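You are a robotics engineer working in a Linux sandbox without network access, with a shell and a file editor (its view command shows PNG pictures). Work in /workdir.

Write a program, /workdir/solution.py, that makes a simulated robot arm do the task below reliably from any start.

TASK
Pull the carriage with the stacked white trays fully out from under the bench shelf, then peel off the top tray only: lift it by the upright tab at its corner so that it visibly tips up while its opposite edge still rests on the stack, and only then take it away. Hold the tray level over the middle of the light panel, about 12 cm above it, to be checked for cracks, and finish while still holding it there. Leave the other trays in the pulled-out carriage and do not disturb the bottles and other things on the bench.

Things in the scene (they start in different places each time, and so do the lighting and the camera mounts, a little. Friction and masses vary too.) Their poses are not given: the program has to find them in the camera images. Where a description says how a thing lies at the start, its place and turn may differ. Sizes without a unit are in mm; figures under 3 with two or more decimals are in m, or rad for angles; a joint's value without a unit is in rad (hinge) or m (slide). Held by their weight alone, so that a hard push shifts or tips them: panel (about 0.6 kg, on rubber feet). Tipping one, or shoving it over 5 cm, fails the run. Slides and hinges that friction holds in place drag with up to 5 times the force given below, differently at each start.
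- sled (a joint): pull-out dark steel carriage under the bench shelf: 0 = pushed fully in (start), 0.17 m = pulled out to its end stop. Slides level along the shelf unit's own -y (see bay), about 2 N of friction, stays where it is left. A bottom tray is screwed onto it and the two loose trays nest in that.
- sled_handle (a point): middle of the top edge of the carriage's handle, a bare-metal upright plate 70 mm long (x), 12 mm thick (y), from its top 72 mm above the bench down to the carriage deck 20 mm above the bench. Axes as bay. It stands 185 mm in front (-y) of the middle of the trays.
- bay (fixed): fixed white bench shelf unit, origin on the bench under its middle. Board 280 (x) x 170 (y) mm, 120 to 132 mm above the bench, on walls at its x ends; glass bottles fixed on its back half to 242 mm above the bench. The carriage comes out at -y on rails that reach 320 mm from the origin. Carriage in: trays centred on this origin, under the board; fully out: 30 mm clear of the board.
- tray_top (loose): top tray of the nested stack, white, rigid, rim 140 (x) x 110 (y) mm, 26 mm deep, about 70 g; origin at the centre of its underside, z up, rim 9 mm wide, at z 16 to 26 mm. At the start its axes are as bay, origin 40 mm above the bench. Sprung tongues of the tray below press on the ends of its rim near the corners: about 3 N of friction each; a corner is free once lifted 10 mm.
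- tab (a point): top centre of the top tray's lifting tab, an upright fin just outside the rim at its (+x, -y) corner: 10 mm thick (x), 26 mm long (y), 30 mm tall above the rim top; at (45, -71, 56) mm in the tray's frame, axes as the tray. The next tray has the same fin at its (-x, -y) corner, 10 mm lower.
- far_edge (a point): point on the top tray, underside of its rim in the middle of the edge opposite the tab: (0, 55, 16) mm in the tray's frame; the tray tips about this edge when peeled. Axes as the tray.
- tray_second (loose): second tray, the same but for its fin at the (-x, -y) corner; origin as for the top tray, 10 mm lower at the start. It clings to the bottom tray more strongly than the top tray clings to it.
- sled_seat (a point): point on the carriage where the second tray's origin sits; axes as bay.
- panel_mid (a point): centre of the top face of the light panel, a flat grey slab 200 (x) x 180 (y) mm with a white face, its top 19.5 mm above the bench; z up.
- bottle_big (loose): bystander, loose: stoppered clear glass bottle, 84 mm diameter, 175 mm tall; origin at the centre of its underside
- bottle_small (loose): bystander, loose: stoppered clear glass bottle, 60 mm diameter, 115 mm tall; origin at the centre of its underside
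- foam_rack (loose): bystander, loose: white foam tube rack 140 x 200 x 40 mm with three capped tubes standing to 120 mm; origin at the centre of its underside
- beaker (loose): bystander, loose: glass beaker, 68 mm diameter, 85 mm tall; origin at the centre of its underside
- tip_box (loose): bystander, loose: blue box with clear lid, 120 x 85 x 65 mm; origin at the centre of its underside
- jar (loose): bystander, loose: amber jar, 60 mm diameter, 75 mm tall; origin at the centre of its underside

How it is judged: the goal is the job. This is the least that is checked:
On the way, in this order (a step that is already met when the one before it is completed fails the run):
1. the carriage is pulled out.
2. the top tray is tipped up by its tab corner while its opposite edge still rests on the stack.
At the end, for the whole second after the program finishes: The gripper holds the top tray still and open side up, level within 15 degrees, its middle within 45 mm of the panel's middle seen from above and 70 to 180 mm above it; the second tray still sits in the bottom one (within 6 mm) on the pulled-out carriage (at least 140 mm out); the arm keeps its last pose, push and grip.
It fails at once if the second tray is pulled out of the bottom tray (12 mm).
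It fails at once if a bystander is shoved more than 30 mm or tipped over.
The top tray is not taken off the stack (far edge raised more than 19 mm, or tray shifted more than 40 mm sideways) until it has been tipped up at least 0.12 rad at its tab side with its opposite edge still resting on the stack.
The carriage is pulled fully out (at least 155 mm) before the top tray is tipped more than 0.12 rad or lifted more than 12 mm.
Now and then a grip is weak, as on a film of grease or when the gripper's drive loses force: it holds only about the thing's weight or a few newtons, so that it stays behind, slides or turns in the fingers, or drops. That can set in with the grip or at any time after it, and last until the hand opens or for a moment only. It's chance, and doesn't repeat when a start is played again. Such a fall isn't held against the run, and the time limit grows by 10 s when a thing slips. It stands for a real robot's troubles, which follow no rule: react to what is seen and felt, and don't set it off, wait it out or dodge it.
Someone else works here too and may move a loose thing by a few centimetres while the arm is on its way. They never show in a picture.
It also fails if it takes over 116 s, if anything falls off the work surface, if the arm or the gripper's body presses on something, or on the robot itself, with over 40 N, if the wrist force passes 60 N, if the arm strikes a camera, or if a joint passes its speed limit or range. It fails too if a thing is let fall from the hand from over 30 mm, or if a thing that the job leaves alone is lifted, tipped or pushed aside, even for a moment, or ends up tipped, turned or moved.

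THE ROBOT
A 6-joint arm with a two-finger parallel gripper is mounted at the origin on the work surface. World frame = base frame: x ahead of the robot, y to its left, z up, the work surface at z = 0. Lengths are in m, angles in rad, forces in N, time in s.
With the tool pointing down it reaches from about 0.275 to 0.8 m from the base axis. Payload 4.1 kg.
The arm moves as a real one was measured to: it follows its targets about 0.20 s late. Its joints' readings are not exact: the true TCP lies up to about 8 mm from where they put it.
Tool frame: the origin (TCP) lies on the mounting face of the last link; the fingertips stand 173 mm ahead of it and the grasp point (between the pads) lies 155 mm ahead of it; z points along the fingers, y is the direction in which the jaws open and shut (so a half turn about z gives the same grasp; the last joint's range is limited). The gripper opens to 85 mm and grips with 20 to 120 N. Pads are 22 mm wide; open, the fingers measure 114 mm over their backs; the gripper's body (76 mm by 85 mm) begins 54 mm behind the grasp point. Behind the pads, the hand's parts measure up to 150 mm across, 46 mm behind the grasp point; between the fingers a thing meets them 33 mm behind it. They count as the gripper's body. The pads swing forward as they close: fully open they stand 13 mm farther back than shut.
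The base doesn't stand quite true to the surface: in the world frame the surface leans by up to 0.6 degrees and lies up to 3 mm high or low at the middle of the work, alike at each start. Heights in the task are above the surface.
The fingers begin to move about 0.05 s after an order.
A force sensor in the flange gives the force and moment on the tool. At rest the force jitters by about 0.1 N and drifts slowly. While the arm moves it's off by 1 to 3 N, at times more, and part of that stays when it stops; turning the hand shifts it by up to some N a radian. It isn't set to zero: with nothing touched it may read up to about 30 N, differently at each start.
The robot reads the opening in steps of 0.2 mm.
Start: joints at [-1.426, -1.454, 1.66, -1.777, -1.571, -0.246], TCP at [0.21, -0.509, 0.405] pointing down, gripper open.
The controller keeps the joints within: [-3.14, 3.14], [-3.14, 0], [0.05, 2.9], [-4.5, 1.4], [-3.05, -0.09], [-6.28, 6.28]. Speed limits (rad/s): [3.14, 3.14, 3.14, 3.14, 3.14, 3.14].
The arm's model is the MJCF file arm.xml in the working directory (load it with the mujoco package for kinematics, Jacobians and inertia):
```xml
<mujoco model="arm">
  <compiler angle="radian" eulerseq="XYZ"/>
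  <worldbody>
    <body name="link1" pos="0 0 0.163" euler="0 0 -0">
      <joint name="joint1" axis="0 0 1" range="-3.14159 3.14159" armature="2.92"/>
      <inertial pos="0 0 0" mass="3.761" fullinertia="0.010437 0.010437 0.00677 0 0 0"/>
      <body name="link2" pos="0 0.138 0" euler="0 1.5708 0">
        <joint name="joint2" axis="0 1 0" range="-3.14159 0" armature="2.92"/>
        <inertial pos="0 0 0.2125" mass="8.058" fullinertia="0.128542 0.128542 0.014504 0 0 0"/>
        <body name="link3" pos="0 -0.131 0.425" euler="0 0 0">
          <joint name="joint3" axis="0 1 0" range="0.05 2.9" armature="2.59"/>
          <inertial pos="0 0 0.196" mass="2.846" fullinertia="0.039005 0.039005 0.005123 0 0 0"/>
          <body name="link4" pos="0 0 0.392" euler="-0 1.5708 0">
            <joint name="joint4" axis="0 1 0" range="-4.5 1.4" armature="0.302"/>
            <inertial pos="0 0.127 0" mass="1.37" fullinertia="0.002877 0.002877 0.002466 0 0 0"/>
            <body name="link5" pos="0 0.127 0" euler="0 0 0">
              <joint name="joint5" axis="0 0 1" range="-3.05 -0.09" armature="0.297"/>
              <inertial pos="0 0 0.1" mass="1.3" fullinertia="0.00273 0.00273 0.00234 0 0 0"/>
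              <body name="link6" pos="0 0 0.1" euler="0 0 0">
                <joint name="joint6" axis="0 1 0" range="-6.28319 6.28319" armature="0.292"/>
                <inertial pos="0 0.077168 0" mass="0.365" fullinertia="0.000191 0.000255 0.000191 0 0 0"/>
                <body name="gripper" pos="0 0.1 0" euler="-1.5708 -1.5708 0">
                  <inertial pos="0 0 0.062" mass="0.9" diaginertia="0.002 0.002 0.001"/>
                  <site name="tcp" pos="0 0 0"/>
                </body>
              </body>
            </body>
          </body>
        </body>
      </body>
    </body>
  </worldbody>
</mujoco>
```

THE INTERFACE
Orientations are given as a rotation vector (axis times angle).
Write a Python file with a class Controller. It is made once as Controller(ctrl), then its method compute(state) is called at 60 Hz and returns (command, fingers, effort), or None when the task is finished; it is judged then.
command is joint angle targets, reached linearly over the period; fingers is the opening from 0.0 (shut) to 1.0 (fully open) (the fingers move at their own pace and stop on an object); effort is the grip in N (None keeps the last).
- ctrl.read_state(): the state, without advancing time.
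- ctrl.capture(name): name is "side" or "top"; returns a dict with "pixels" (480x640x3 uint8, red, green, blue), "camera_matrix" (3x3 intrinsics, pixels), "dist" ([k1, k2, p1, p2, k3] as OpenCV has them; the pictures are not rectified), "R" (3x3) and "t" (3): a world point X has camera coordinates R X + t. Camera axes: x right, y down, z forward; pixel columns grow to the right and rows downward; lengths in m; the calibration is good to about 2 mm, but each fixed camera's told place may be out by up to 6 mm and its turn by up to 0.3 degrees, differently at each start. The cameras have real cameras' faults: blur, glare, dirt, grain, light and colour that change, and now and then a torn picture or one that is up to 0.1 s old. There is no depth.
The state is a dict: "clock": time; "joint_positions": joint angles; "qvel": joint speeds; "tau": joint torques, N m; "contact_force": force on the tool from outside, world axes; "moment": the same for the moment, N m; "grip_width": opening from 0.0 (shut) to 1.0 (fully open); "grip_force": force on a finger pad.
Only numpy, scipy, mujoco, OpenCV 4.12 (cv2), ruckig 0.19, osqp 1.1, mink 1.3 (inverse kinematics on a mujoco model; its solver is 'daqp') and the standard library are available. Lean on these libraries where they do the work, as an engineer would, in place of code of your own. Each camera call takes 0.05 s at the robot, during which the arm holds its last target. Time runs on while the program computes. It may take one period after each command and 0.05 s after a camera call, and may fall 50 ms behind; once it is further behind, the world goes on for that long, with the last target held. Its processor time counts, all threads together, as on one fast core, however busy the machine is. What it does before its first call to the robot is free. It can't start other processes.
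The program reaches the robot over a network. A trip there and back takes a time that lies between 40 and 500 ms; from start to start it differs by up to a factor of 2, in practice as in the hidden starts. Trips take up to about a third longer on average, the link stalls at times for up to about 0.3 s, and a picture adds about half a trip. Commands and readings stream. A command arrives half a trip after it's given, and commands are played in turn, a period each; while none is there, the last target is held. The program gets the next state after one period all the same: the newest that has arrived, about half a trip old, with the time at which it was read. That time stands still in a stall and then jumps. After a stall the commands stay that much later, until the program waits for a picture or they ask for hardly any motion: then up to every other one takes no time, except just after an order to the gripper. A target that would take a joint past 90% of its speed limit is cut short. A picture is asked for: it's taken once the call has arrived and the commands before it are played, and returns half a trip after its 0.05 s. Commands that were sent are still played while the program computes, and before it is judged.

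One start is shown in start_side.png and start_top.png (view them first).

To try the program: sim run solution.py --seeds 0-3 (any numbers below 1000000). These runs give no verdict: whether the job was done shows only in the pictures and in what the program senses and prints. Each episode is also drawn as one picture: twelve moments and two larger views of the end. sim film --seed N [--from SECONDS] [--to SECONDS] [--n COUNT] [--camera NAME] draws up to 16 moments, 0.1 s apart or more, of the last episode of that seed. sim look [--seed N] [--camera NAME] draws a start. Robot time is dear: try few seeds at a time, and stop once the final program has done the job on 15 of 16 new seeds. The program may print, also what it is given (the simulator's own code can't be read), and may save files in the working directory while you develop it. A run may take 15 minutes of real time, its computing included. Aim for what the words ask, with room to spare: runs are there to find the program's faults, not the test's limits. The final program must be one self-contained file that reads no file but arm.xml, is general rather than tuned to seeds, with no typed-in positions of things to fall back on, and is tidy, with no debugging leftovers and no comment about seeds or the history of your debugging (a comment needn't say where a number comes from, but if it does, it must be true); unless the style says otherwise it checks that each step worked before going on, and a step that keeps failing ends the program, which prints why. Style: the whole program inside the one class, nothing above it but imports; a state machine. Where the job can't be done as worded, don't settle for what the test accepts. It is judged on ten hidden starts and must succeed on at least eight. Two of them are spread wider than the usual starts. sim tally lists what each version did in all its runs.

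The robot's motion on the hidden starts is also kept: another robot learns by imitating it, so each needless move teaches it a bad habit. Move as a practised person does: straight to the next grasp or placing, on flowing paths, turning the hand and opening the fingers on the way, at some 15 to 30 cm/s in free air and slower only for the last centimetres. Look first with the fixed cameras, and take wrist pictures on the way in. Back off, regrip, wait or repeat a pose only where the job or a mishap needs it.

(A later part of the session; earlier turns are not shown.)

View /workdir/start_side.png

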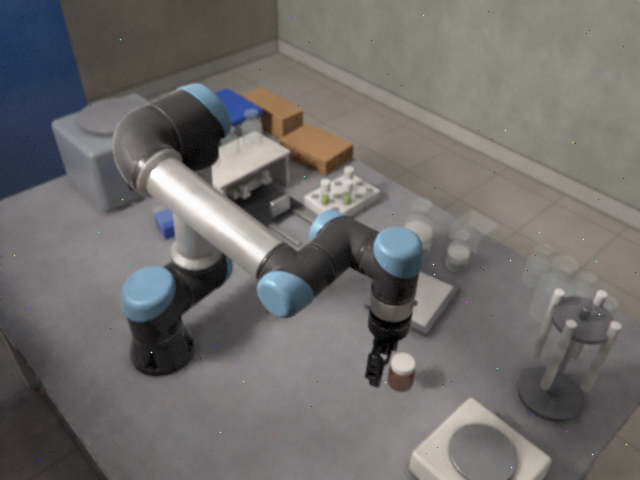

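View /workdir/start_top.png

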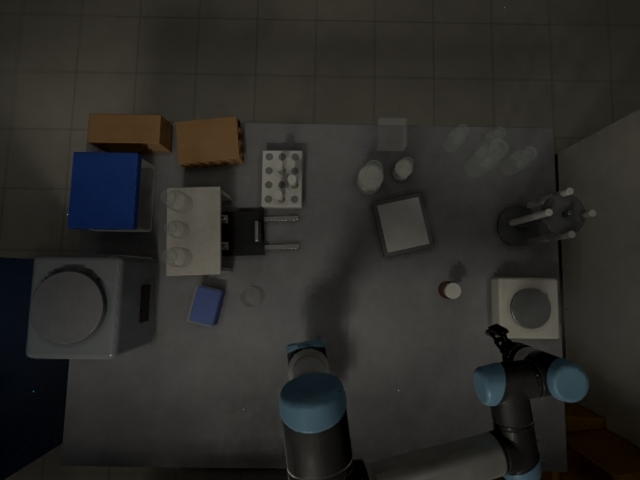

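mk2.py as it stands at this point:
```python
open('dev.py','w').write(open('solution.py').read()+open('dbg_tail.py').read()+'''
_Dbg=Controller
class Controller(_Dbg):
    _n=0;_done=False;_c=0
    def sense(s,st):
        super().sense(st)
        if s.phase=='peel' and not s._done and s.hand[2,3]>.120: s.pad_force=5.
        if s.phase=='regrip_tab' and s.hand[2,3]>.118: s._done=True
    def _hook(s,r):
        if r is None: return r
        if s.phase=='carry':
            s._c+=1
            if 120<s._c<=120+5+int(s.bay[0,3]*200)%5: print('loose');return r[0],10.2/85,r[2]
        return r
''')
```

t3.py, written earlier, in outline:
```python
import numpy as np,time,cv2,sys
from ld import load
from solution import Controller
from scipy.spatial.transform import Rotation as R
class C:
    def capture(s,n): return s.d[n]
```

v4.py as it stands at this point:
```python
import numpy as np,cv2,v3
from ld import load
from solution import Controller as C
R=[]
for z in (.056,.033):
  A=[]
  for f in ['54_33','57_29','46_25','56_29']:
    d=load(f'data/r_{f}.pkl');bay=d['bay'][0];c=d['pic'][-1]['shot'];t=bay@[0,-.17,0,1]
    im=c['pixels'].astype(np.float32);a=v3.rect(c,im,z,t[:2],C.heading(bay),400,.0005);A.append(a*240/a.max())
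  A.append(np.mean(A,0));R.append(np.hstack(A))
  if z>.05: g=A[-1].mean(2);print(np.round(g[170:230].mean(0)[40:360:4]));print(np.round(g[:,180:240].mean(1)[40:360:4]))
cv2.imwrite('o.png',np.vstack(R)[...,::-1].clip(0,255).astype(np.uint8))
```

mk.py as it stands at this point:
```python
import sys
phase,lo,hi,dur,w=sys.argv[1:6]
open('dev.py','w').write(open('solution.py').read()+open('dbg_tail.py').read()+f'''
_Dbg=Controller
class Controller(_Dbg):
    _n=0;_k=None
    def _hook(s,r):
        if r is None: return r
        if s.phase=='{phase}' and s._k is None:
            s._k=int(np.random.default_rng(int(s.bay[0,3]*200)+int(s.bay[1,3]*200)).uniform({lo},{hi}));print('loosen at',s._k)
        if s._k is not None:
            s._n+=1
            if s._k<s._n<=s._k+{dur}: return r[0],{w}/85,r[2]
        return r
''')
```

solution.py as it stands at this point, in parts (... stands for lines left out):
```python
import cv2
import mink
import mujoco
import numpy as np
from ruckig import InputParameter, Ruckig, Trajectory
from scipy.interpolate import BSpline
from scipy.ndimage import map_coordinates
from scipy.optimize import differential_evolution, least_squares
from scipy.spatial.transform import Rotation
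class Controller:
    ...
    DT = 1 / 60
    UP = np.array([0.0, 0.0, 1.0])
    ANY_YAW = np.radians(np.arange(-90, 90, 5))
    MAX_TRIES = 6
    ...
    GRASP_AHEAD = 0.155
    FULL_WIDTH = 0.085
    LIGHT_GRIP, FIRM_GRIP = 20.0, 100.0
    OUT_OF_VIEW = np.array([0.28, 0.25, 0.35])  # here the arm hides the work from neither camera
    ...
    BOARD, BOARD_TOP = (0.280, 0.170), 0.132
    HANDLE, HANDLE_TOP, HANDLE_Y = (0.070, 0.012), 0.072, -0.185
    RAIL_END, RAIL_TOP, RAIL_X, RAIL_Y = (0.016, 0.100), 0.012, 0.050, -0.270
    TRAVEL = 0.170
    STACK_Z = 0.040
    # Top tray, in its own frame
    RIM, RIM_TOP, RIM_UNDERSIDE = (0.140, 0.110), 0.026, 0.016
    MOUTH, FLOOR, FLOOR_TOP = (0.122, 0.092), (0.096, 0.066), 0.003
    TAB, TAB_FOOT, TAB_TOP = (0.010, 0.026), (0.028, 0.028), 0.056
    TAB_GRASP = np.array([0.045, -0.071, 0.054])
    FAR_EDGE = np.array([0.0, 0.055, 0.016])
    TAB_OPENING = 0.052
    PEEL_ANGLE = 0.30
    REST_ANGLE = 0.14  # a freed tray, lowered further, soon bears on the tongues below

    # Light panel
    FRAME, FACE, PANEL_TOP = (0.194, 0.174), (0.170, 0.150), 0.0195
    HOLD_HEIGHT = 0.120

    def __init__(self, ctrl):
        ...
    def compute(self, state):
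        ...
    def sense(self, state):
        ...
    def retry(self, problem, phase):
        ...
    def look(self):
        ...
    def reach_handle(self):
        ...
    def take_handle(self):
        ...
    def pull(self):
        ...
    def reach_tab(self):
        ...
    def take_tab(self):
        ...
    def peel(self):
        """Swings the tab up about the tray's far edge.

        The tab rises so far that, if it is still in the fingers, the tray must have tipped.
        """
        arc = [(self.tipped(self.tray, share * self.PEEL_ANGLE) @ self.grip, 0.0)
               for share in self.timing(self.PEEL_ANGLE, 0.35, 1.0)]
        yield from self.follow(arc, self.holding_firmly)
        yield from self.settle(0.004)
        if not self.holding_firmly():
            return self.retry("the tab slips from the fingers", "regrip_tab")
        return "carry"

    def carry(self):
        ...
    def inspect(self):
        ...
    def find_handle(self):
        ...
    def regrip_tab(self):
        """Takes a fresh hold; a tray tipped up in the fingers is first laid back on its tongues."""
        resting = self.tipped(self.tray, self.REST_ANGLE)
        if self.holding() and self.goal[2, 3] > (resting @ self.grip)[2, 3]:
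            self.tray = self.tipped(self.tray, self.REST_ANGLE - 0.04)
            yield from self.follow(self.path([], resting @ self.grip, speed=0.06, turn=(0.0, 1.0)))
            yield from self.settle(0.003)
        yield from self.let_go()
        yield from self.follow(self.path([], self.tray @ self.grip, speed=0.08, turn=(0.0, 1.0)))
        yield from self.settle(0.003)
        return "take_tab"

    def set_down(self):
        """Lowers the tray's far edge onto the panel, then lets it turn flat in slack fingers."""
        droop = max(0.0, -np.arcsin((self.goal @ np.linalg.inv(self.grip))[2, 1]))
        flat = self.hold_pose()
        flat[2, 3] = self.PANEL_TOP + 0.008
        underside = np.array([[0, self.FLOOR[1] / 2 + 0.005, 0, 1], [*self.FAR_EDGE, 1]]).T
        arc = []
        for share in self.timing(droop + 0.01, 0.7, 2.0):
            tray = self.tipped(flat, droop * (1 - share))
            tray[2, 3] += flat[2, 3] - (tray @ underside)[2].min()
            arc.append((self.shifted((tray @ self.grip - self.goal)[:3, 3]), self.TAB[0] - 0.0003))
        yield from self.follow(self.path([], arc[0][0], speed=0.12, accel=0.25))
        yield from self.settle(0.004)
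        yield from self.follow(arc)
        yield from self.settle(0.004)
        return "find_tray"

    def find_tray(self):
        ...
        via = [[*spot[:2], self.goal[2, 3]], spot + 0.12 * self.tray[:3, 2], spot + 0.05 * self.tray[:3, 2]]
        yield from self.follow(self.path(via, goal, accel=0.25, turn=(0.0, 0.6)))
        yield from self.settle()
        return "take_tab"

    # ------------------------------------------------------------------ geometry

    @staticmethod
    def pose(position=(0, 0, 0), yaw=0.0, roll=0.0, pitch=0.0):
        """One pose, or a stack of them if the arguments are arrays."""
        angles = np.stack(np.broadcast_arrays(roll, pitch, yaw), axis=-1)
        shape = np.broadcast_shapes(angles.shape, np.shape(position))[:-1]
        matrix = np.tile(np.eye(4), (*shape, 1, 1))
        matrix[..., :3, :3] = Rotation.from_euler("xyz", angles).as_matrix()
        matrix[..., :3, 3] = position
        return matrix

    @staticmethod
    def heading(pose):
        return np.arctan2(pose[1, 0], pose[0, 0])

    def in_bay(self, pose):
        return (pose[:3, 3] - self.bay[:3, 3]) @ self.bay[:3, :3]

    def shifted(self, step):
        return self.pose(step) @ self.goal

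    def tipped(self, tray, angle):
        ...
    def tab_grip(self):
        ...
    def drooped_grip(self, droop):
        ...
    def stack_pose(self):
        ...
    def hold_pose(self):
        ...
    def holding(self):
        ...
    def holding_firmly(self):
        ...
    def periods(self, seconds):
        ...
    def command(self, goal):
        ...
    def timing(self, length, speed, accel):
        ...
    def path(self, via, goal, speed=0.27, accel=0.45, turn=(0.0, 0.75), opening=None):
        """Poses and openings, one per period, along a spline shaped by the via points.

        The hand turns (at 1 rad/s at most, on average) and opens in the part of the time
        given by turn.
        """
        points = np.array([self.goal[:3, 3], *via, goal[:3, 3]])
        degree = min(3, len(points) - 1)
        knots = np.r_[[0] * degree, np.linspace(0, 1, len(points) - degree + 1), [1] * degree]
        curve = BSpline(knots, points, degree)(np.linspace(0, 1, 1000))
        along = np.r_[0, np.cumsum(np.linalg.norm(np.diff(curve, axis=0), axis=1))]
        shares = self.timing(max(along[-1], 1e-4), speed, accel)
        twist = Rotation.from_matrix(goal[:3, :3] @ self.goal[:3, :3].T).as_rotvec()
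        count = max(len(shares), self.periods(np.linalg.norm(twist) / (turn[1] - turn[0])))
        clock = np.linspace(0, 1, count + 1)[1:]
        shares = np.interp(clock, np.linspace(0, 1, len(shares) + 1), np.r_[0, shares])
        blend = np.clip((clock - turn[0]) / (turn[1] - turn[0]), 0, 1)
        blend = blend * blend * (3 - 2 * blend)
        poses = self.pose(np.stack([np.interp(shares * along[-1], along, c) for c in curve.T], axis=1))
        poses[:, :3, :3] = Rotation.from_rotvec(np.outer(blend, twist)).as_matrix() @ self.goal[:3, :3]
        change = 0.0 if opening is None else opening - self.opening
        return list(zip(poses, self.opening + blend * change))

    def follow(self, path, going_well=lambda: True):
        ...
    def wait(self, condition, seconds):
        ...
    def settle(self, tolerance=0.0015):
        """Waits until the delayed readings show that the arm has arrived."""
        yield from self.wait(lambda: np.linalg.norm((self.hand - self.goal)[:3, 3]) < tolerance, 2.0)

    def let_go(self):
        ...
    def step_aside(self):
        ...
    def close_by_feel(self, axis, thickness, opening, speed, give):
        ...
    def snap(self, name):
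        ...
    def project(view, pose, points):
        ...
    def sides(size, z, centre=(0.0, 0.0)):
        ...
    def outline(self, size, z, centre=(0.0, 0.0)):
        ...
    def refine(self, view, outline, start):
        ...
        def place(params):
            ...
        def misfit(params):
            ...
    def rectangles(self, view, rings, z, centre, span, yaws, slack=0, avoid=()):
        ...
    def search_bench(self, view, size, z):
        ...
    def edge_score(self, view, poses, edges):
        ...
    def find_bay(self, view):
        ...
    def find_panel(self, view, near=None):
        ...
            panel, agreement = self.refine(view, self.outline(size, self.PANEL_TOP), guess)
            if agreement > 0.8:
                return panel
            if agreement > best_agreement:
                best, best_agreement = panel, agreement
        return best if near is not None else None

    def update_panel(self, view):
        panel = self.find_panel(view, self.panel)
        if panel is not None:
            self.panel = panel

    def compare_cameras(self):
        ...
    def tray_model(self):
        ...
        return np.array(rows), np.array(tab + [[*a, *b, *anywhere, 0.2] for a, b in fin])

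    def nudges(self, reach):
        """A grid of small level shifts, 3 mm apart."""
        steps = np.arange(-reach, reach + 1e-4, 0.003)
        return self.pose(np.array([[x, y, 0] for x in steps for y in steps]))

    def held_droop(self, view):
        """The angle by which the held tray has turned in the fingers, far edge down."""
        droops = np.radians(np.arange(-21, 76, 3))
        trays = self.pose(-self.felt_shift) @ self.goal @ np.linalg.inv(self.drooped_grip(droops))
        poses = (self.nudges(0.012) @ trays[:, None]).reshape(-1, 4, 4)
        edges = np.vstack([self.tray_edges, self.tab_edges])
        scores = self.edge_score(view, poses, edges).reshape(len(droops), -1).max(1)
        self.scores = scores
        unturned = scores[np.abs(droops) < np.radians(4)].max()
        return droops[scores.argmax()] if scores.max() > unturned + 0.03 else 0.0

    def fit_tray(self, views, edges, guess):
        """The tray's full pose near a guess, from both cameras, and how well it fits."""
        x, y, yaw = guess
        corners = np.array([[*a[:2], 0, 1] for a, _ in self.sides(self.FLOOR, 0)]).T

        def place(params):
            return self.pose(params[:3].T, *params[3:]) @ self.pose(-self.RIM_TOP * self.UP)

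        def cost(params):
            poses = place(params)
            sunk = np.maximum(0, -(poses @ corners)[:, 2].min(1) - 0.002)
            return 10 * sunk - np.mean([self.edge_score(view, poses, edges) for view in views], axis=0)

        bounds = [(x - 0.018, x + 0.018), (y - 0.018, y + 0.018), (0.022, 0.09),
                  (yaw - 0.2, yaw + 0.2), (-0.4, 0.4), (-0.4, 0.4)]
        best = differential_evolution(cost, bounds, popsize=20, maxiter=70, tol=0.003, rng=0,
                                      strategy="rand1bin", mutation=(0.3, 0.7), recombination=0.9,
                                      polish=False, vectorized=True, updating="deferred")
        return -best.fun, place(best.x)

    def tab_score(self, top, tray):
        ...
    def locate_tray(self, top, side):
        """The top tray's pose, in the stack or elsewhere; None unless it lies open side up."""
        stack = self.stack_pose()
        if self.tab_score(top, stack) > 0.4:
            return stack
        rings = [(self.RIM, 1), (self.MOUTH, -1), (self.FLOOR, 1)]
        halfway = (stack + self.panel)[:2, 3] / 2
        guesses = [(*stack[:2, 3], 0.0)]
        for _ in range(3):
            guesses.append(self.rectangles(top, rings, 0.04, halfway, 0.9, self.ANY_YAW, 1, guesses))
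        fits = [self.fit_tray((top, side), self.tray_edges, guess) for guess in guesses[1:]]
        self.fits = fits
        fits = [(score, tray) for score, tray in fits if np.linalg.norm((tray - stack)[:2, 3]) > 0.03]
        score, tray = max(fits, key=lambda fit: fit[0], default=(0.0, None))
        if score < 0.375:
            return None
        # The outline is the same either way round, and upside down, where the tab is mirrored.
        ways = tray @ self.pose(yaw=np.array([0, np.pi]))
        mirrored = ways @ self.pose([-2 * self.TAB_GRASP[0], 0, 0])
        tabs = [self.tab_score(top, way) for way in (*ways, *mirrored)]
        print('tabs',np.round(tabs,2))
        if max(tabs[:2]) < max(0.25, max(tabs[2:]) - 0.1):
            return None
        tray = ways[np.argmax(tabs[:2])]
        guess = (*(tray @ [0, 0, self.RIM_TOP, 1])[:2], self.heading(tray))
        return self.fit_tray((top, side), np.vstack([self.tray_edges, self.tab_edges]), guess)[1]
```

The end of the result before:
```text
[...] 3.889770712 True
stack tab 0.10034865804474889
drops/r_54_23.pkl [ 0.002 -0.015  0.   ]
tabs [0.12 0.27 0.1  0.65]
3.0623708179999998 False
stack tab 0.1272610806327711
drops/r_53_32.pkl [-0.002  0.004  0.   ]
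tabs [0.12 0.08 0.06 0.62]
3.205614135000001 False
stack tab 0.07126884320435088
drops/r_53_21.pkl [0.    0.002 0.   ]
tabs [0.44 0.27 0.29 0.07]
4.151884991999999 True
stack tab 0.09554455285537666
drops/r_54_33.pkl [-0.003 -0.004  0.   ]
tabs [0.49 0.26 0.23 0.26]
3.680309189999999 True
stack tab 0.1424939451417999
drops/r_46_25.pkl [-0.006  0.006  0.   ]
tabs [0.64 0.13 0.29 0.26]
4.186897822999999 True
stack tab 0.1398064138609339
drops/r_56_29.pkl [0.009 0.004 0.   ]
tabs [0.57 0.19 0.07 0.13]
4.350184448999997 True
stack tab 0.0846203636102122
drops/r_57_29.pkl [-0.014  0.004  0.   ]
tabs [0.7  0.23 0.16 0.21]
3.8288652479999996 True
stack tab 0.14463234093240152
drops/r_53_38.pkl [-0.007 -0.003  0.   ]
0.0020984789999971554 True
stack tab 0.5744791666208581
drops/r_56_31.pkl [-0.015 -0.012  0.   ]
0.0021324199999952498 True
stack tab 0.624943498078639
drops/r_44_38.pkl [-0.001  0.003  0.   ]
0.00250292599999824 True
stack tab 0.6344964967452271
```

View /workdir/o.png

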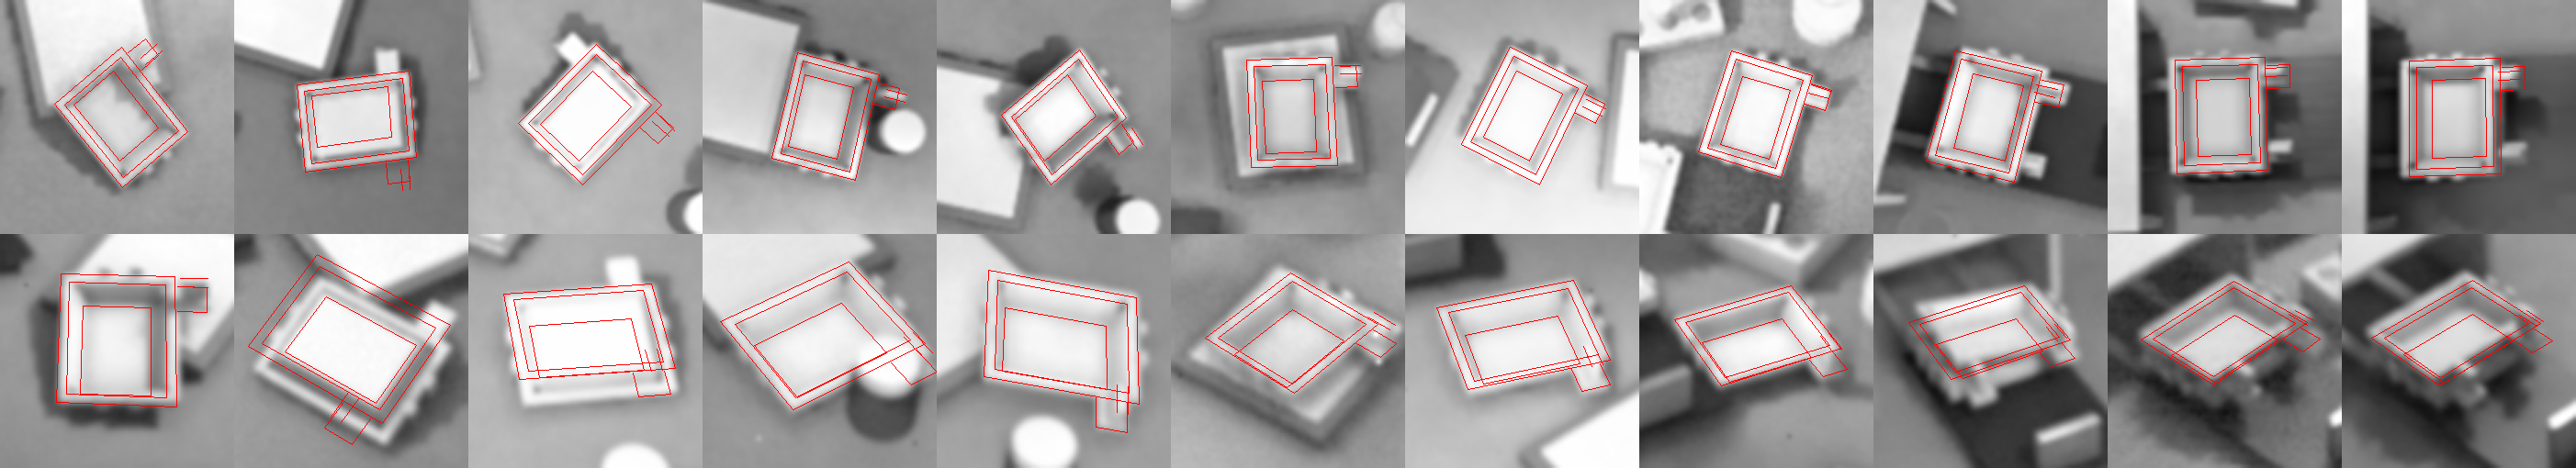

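```bash
cd /workdir; python - <<'E'
s=open('solution.py').read()
def rep(a,b):
    global s
    assert s.count(a)==1,a
    s=s.replace(a,b)
rep("""        resting = self.tipped(self.tray, self.REST_ANGLE)
        if self.holding() and self.goal[2, 3] > (resting @ self.grip)[2, 3]:
            self.tray = self.tipped(self.tray, self.REST_ANGLE - 0.04)
            yield from self.follow(self.path([], resting @ self.grip, speed=0.06, turn=(0.0, 1.0)))
""","""        flat = self.tipped(self.tray, -self.tilt(self.tray))
        lowered = self.tipped(flat, self.REST_ANGLE) @ self.grip
        if self.nested and self.holding() and self.goal[2, 3] > lowered[2, 3]:
            self.tray = self.tipped(flat, self.REST_ANGLE / 2)
            yield from self.follow(self.path([], lowered, speed=0.06, turn=(0.0, 1.0)))
""")
rep("max(0.0, -np.arcsin((self.goal @ np.linalg.inv(self.grip))[2, 1]))","max(0.0, self.tilt(self.goal @ np.linalg.inv(self.grip)))")
rep("    def in_bay(","""    @staticmethod
    def tilt(tray):
        \"\"\"The angle by which a tray's tab side stands higher than its far side.\"\"\"
        return -np.arcsin(tray[2, 1])

    def in_bay(""")
open('solution.py','w').write(s)
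E
sed -i 's/120+5+int(s.bay\[0,3\]\*200)%5: print(.loose.);/120+5+int(s.bay[0,3]*200)%2: /' mk2.py; python mk2.py; rm data/r_*; sim run dev.py --seeds 26-29 | grep -v drawn | uniq -c
```

```text
      1 seed 26: ran (34.52 s, 0.13 s of it while the program computed)
      1   peaks (forces smoothed over 0.04 s; joint_speed as a share of its limit): {'wrist_N': 23.2, 'joint_speed': 0.53}
      1   printed:
      1     /workdir/data/r_53_41.pkl
      1     panel [0.1 0.1] side [0. 0.] felt [11.8  2.7]
      1     Trying again: the tab slips from the fingers.
      1     droop 0 peak 3 18 18 20 22 22 24 27 31 33 33 31 25 24 19 19 19 18 15 15 15 16 17 17 17 17 18 16 17 16 17 16 15 13
      1     panel [5.8 2.8] side [ 1.7 -2.4] felt [11.8  2.7]
      1     Done: the top tray is held level over the light panel.
      1     look@0.0 reach_handle@0.0 take_handle@5.7 pull@7.4 reach_tab@11.8 take_tab@15.0 peel@17.8 regrip_tab@19.6 take_tab@23.0 peel@25.7 carry@27.6 inspect@31.9 finished@32.7
      1 seed 27: ran (28.16 s, 0.13 s of it while the program computed)
      1   peaks (forces smoothed over 0.04 s; joint_speed as a share of its limit): {'wrist_N': 29.39, 'joint_speed': 0.57}; upsets: ['panel was moved 32 mm at 2.9 s']
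      1   printed:
      1     /workdir/data/r_53_22.pkl
      1     panel [-26.7  18. ] side [0. 0.] felt [3.  1.4]
      1     Trying again: the tab slips from the fingers.
      1     droop 0 peak 45 16 16 16 16 18 20 24 29 32 30 31 31 27 23 24 22 22 22 27 27 31 31 33 29 28 24 20 17 16 16 15 16 15
      1     panel [-0.1  0.2] side [-4.9 -0.9] felt [3.  1.4]
      1     Done: the top tray is held level over the light panel.
      1     look@0.0 reach_handle@0.0 take_handle@4.4 pull@5.9 reach_tab@9.6 take_tab@12.2 peel@14.8 regrip_tab@16.5 take_tab@19.1 peel@21.2 carry@22.9 inspect@26.1 finished@26.6
      1 seed 28: ran (28.92 s, 0.11 s of it while the program computed)
      1   peaks (forces smoothed over 0.04 s; joint_speed as a share of its limit): {'wrist_N': 28.59, 'joint_speed': 0.55}
      1   printed:
      1     /workdir/data/r_41_41.pkl
      1     panel [-0.  0.] side [0. 0.] felt [ 8.5 -3.7]
      1     Trying again: the tab slips from the fingers.
      1     droop 6 peak 6 15 15 16 19 21 22 26 29 31 37 36 32 25 22 22 20 17 16 14 12 13 16 18 18 14 12 11 12 12 11 11 11 11
      1     panel [-0.2 -0.1] side [-2.2 -6.5] felt [ 8.5 -3.7]
      1     Trying again: the tray was not level over the panel's middle.
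      1     droop 0 peak 6 16 17 20 21 23 25 27 29 31 34 33 28 24 23 22 20 17 16 15 13 15 16 19 17 14 13 11 12 11 11 11 11 12
      1     panel [ 0. -0.] side [-2.2 -6.5] felt [ 8.5 -3.7]
      1     Done: the top tray is held level over the light panel.
      1     look@0.0 reach_handle@0.0 take_handle@5.1 pull@6.6 reach_tab@10.6 take_tab@13.3 peel@15.7 regrip_tab@16.8 take_tab@18.4 peel@20.6 carry@22.0 inspect@25.9 finished@27.3
      1 seed 29: ran (56.11 s, 0.75 s of it while the program computed)
      1   peaks (forces smoothed over 0.04 s; joint_speed as a share of its limit): {'wrist_N': 32.08, 'joint_speed': 0.58}
      1   printed:
      1     /workdir/data/r_41_34.pkl
      1     panel [ 0. -0.] side [0. 0.] felt [5.5 0.7]
      2     Trying again: the grip on the tab is weak.
      1     Trying again: the tab slips from the fingers.
      1     Trying again: the tray has dropped.
      1     panel [ 0.1 -0. ] side [-5.2 -3.1] felt [5.5 0.7]
      1     tabs [0.69 0.09 0.17 0.24]
      1     tray (array([ 0.487, -0.22 ,  0.014]), array([  1.,   6., -33.])) [np.float64(0.49), np.float64(0.3), np.float64(0.33)] stack 0.17
      1     Trying again: the grip on the tab is weak.
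      1     droop 0 peak -3 17 18 19 25 33 33 36 35 29 23 21 22 22 21 20 16 17 18 20 21 16 15 15 16 10 10 9 8 9 9 9 9 9
      1     panel [-0.6 -0.1] side [-5.2 -3.1] felt [5.5 0.7]
      1     Done: the top tray is held level over the light panel.
      1     look@0.0 reach_handle@0.0 take_handle@4.8 pull@6.4 reach_tab@10.5 take_tab@13.3 regrip_tab@16.1 take_tab@16.9 regrip_tab@19.7 take_tab@20.4 peel@22.7 regrip_tab@24.5 take_tab@27.1 peel@29.4 carry@31.1 find_tray@34.7 take_tab@45.5 regrip_tab@48.3 take_tab@49.1 carry@51.3 inspect@53.8 finished@54.4
      1 4 run
```

```bash
cd /workdir; cp data/r_* held/; cat > t8.py <<'E'
from t3 import *
T=[]
for f,fs,ss in [('53_41',[11.8,2.7],[1.7,-2.4]),('53_22',[3,1.4],[-4.9,-.9]),('41_41',[8.5,-3.7],[-2.2,-6.5])]:
  d=load(f'data/r_{f}.pkl');print([round(r[15]*1e3,1) for r in d['log'] if r[0]=='carry'][::20])
  for p in d['pic']:
    if p['phase']!='inspect': continue
    c.d={'side':p['shot']};k.side_shift=np.r_[ss,0]/1e3;v=k.snap('side');k.grip=k.tab_grip();col=[]
    dr=np.radians(np.arange(-9,30,3));N=k.nudges(.024)
    tr=k.pose(-np.r_[fs,0]/1e3)@p['goal']@np.linalg.inv(k.drooped_grip(dr));P=(N@tr[:,None]).reshape(-1,4,4)
    S=k.edge_score(v,P,np.vstack([k.tray_edges,k.tab_edges])).reshape(len(dr),-1);i,j=np.unravel_index(S.argmax(),S.shape);print(f,(S.max(1)*100).astype(int),np.degrees(dr[i]),N[j][:2,3])
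    u=np.round(k.project(v,P[S.argmax()],np.zeros((1,3)))[0]);im=cv2.getRectSubPix(v['grey'],(85,85),tuple(u));im=cv2.cvtColor(cv2.resize(im*255/im.max(),None,fx=3,fy=3,interpolation=2).clip(0,255).astype(np.uint8),8)
    T.append(np.vstack([im,draw(v,P[S.argmax()])]))
cv2.imwrite('o.png',cv2.resize(np.hstack(T),None,fx=1.8,fy=1.8))
E
python t8.py
```

View /workdir/o.png

```text
[8.1, 8.1, 8.1, 8.1, 8.1, 8.1, 8.1, 8.1, 8.1, 6.8, 6.8, 6.8, 6.8]
53_41 [26 28 29 31 33 33 31 27 25 22 19 19 22] 3.0000000000000004 [-0.012  0.003]
[8.1, 8.1, 8.1, 8.1, 8.1, 8.1, 8.1, 8.1, 7.0, 7.0]
53_22 [24 25 29 31 32 30 31 31 31 28 24 24 24] 3.0000000000000004 [-0.009 -0.006]
[7.5, 7.5, 7.5, 7.5, 7.5, 7.5, 7.5, 7.5, 7.1, 7.1, 7.1, 7.1]
41_41 [21 22 26 29 31 37 36 32 25 22 22 21 18] 6.000000000000001 [-0.006 -0.003]
41_41 [20 21 23 25 27 29 31 34 33 28 24 23 22] 12.000000000000002 [-0.006 -0.   ]
```

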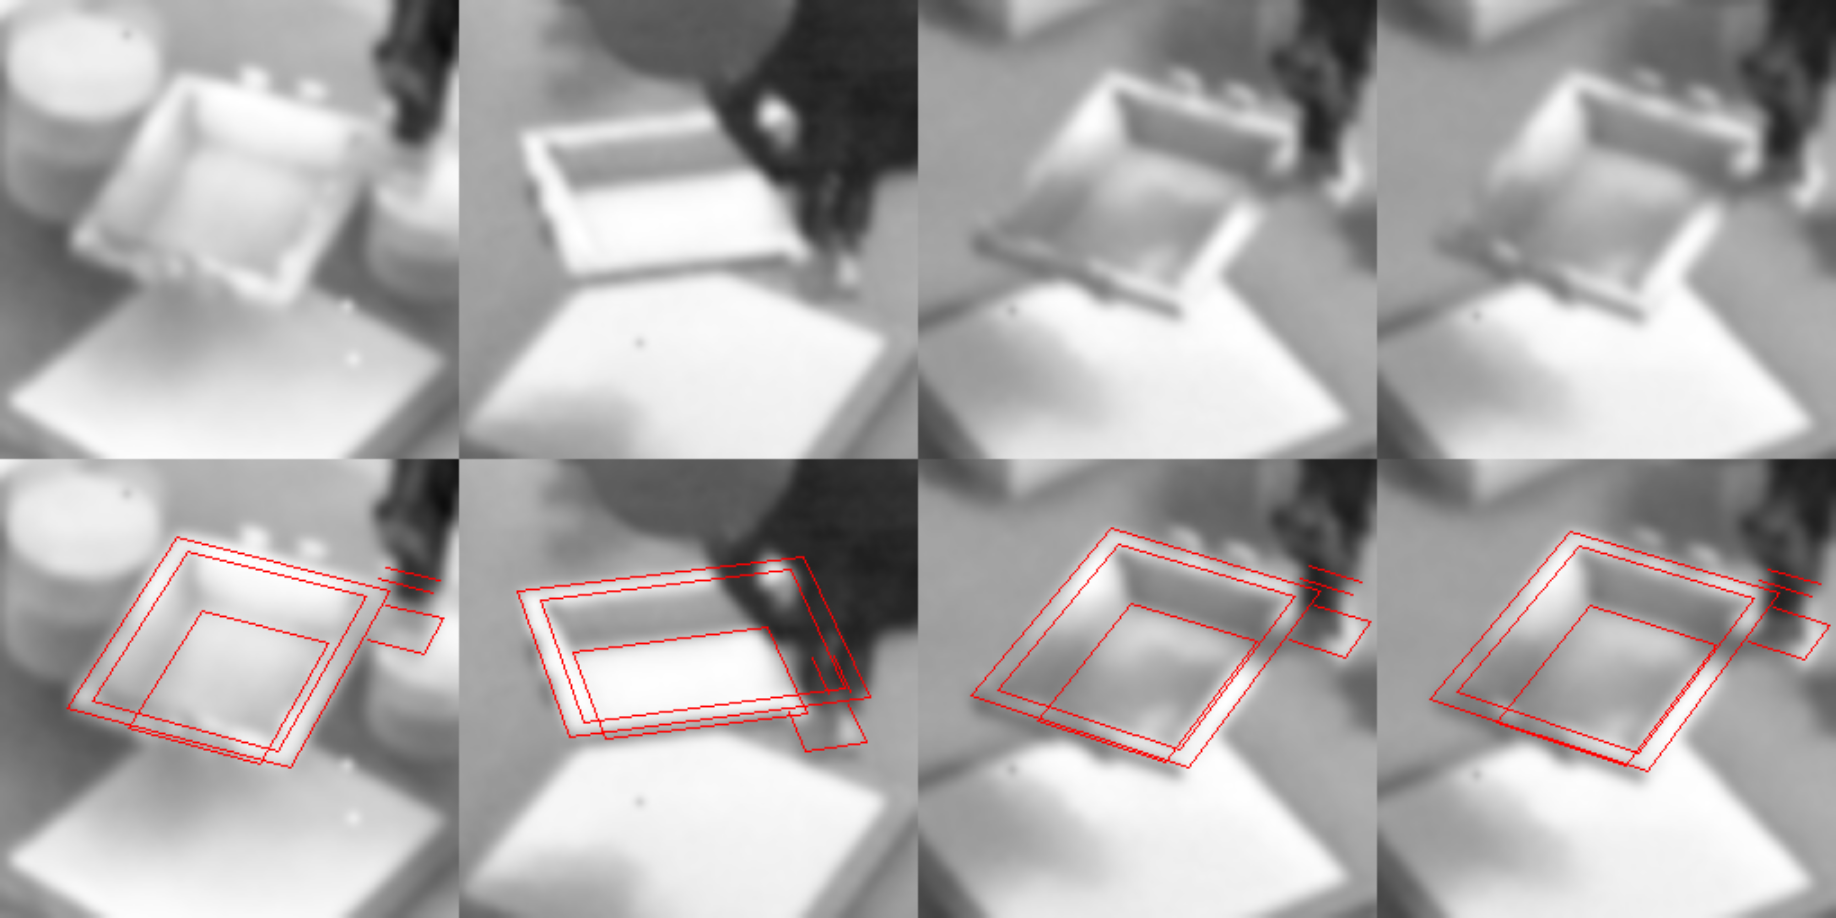

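```bash
cd /workdir; python - <<'E'
s=open('solution.py').read()
def rep(a,b):
    global s
    assert s.count(a)==1,a
    s=s.replace(a,b)
rep("""        yield from self.wait(lambda: np.linalg.norm((self.hand - self.goal)[:3, 3]) < tolerance, 2.0)
""","""        scale = [0.03, 0.03, 0.03, 1.0]  # metres per radian, so that a turn counts too
        yield from self.wait(lambda: np.linalg.norm((self.hand - self.goal) * scale) < tolerance, 2.0)
""")
rep("""        count = max(len(shares), self.periods(np.linalg.norm(twist) / (turn[1] - turn[0])))
""","""        angle = np.linalg.norm(twist)
        count = max(len(shares), self.periods(max(angle, np.sqrt(angle)) / (turn[1] - turn[0])))
""")
i=s.index("    def held_droop");j=s.index("    def fit_tray")
s=s[:i]+'''    def droop_scores(self, view):
        """How well the held tray fits the picture at each of the angles DROOPS."""
        trays = self.pose(-self.felt_shift) @ self.goal @ np.linalg.inv(self.drooped_grip(self.DROOPS))
        poses = (self.nudges(0.012) @ trays[:, None]).reshape(-1, 4, 4)
        edges = np.vstack([self.tray_edges, self.tab_edges])
        return self.edge_score(view, poses, edges).reshape(len(self.DROOPS), -1).max(1)

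    def held_droop(self, side):
        """The angle by which the held tray has clearly turned in the fingers, far edge down."""
        scores = self.droop_scores(side)
        if abs(self.DROOPS[scores.argmax()]) > np.radians(14):
            # A steep tray shows nearly edge-on from the side, where stray edges fit it too.
            scores = scores + self.droop_scores(self.snap("top"))
        unturned = scores[np.abs(self.DROOPS) < np.radians(4)].max()
        return self.DROOPS[scores.argmax()] if scores.max() > unturned + 0.03 else 0.0

'''+s[j:]
rep("    PEEL_ANGLE =","    DROOPS = np.radians(np.arange(-21, 61, 3))  # turns in the fingers that are looked for\n    PEEL_ANGLE =")
rep("        self.fits = fits\n","");rep("        print('tabs',np.round(tabs,2))\n","")
rep("""        yield from self.settle(0.004)
        if not self.holding_firmly""","""        yield from self.settle(0.005)
        if not self.holding_firmly""")
open('solution.py','w').write(s)
s=open('dbg_tail.py').read()
i=s.index("    def held_droop");j=s.index("    def update_panel")
s=s[:i]+"""    def droop_scores(s,v):
        r=super().droop_scores(v);print('peak',r.argmax()*3-21,' '.join('%d'%(x*100) for x in r));return r
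"""+s[j:]
open('dbg_tail.py','w').write(s)
open('dev.py','w').write(open('solution.py').read()+s+'''
_Dbg=Controller
class Controller(_Dbg):
    _n=0;_g=0
    def tab_grip(s):
        g=super().tab_grip()
        if s._g==0:
            p=s.pose(g[:3,3]);return p@s.pose(roll=.52)@np.linalg.inv(p)@g
        return g
    def inspect(s):
        if s._g==0:
            s._g=1;s.grip=s.tab_grip()
            yield from s.follow(s.path([],s.hold_pose()@s.grip));yield from s.settle()
        return (yield from super().inspect())
    def _hook(s,r):
        if r is None: return r
        if s.phase=='pull' and not s.tries:
            s._n+=1
            if s._n>40: return r[0],.9,r[2]
        return r
''')
E
rm data/r_*; sim run dev.py --seeds 30-31
```

```text
seed 30: ran (55.43 s, 0.82 s of it while the program computed)
  peaks (forces smoothed over 0.04 s; joint_speed as a share of its limit): {'wrist_N': 19.63, 'joint_speed': 0.43}
  printed:
    /workdir/data/r_51_31.pkl
    Trying again: the carriage does not come to its end stop.
    panel [0.  0.3] side [0. 0.] felt [8.9 4.1]
    peak 51 15 16 15 15 18 18 17 18 18 20 22 22 21 22 20 21 25 27 25 22 20 21 24 26 28 28 22 22
    peak -18 22 23 22 22 22 21 22 22 22 22 21 21 21 22 21 21 20 19 19 19 19 17 17 17 18 19 20 22
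    panel [-0.1 -0.3] side [4.3 1. ] felt [8.9 4.1]
    Trying again: the tray hangs badly in the fingers.
    panel [-0.1  0.1] side [4.3 1. ] felt [8.9 4.1]
    tray (array([ 0.401, -0.27 ,  0.018]), array([-1.,  1., -3.])) [] stack 0.12
    peak 0 21 22 23 25 26 27 29 31 29 27 27 25 25 22 21 20 22 23 24 24 27 27 25 19 17 15 16 14
    panel [ 0.1 -0. ] side [4.3 1. ] felt [8.9 4.1]
    Done: the top tray is held level over the light panel.
    look@0.0 reach_handle@0.0 take_handle@4.9 pull@6.6 find_handle@8.0 reach_handle@11.6 take_handle@15.6 pull@17.2 reach_tab@18.3 take_tab@21.2 peel@23.9 carry@25.6 inspect@29.4 set_down@32.1 find_tray@36.4 take_tab@48.5 carry@50.8 inspect@53.0 finished@53.7
seed 31: ran (61.33 s, 4.02 s of it while the program computed)
  peaks (forces smoothed over 0.04 s; joint_speed as a share of its limit): {'wrist_N': 26.88, 'joint_speed': 0.43}; upsets: ['panel was moved 18 mm at 2.8 s']
  printed:
    /workdir/data/r_54_24.pkl
    Trying again: the carriage does not come to its end stop.
    panel None side [0. 0.] felt [-2.2 -1.7]
    peak 57 15 13 14 14 11 12 13 13 17 18 21 21 20 21 22 21 21 20 19 16 17 18 16 16 16 21 24 23
    peak -21 21 20 20 20 19 19 19 19 19 19 19 19 19 19 19 19 19 19 19 19 18 18 18 18 14 13 13 13
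    panel None side [0. 0.] felt [-2.2 -1.7]
    Trying again: the tray was not level over the panel's middle.
    peak 57 10 10 11 11 12 13 13 11 14 15 14 16 15 12 11 11 10 11 11 11 11 13 15 18 16 20 21 19
    peak 18 32 33 34 36 37 37 38 38 40 40 43 43 43 44 43 39 36 31 27 26 27 25 22 19 17 18 18 19
    panel None side [0. 0.] felt [-2.2 -1.7]
    Trying again: the tray hangs badly in the fingers.
    panel [ 0.3 18. ] side [0. 0.] felt [-2.2 -1.7]
    tray None [] stack 0.15
    Trying again: the tray is not to be found open side up.
    panel [ 0. -0.] side [0. 0.] felt [-2.2 -1.7]
    tray None [] stack 0.2
    Trying again: the tray is not to be found open side up.
    panel [0.  0.1] side [0. 0.] felt [-2.2 -1.7]
    tray None [] stack 0.16
    Trying again: the tray is not to be found open side up.
    panel [-0.1 -0.1] side [0. 0.] felt [-2.2 -1.7]
    tray None [] stack 0.12
    Trying again: the tray is not to be found open side up.
    panel [-0.1  0. ] side [0. 0.] felt [-2.2 -1.7]
    tray None [] stack 0.18
    Trying again: the tray is not to be found open side up.
    panel [ 0.  -0.1] side [0. 0.] felt [-2.2 -1.7]
    tray None [] stack 0.13
    Giving up after 6 tries: the tray is not to be found open side up.
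    look@0.0 reach_handle@0.0 take_handle@5.0 pull@6.7 find_handle@8.2 reach_handle@12.2 take_handle@16.6 pull@18.3 reach_tab@20.5 take_tab@23.5 peel@26.5 carry@28.3 inspect@31.8 set_down@37.7 find_tray@41.3 finished@57.6
seed 30 drawn, picture: /workdir/pics/film_46_30.png
seed 31 drawn, picture: /workdir/pics/film_46_31.png
2 run
```

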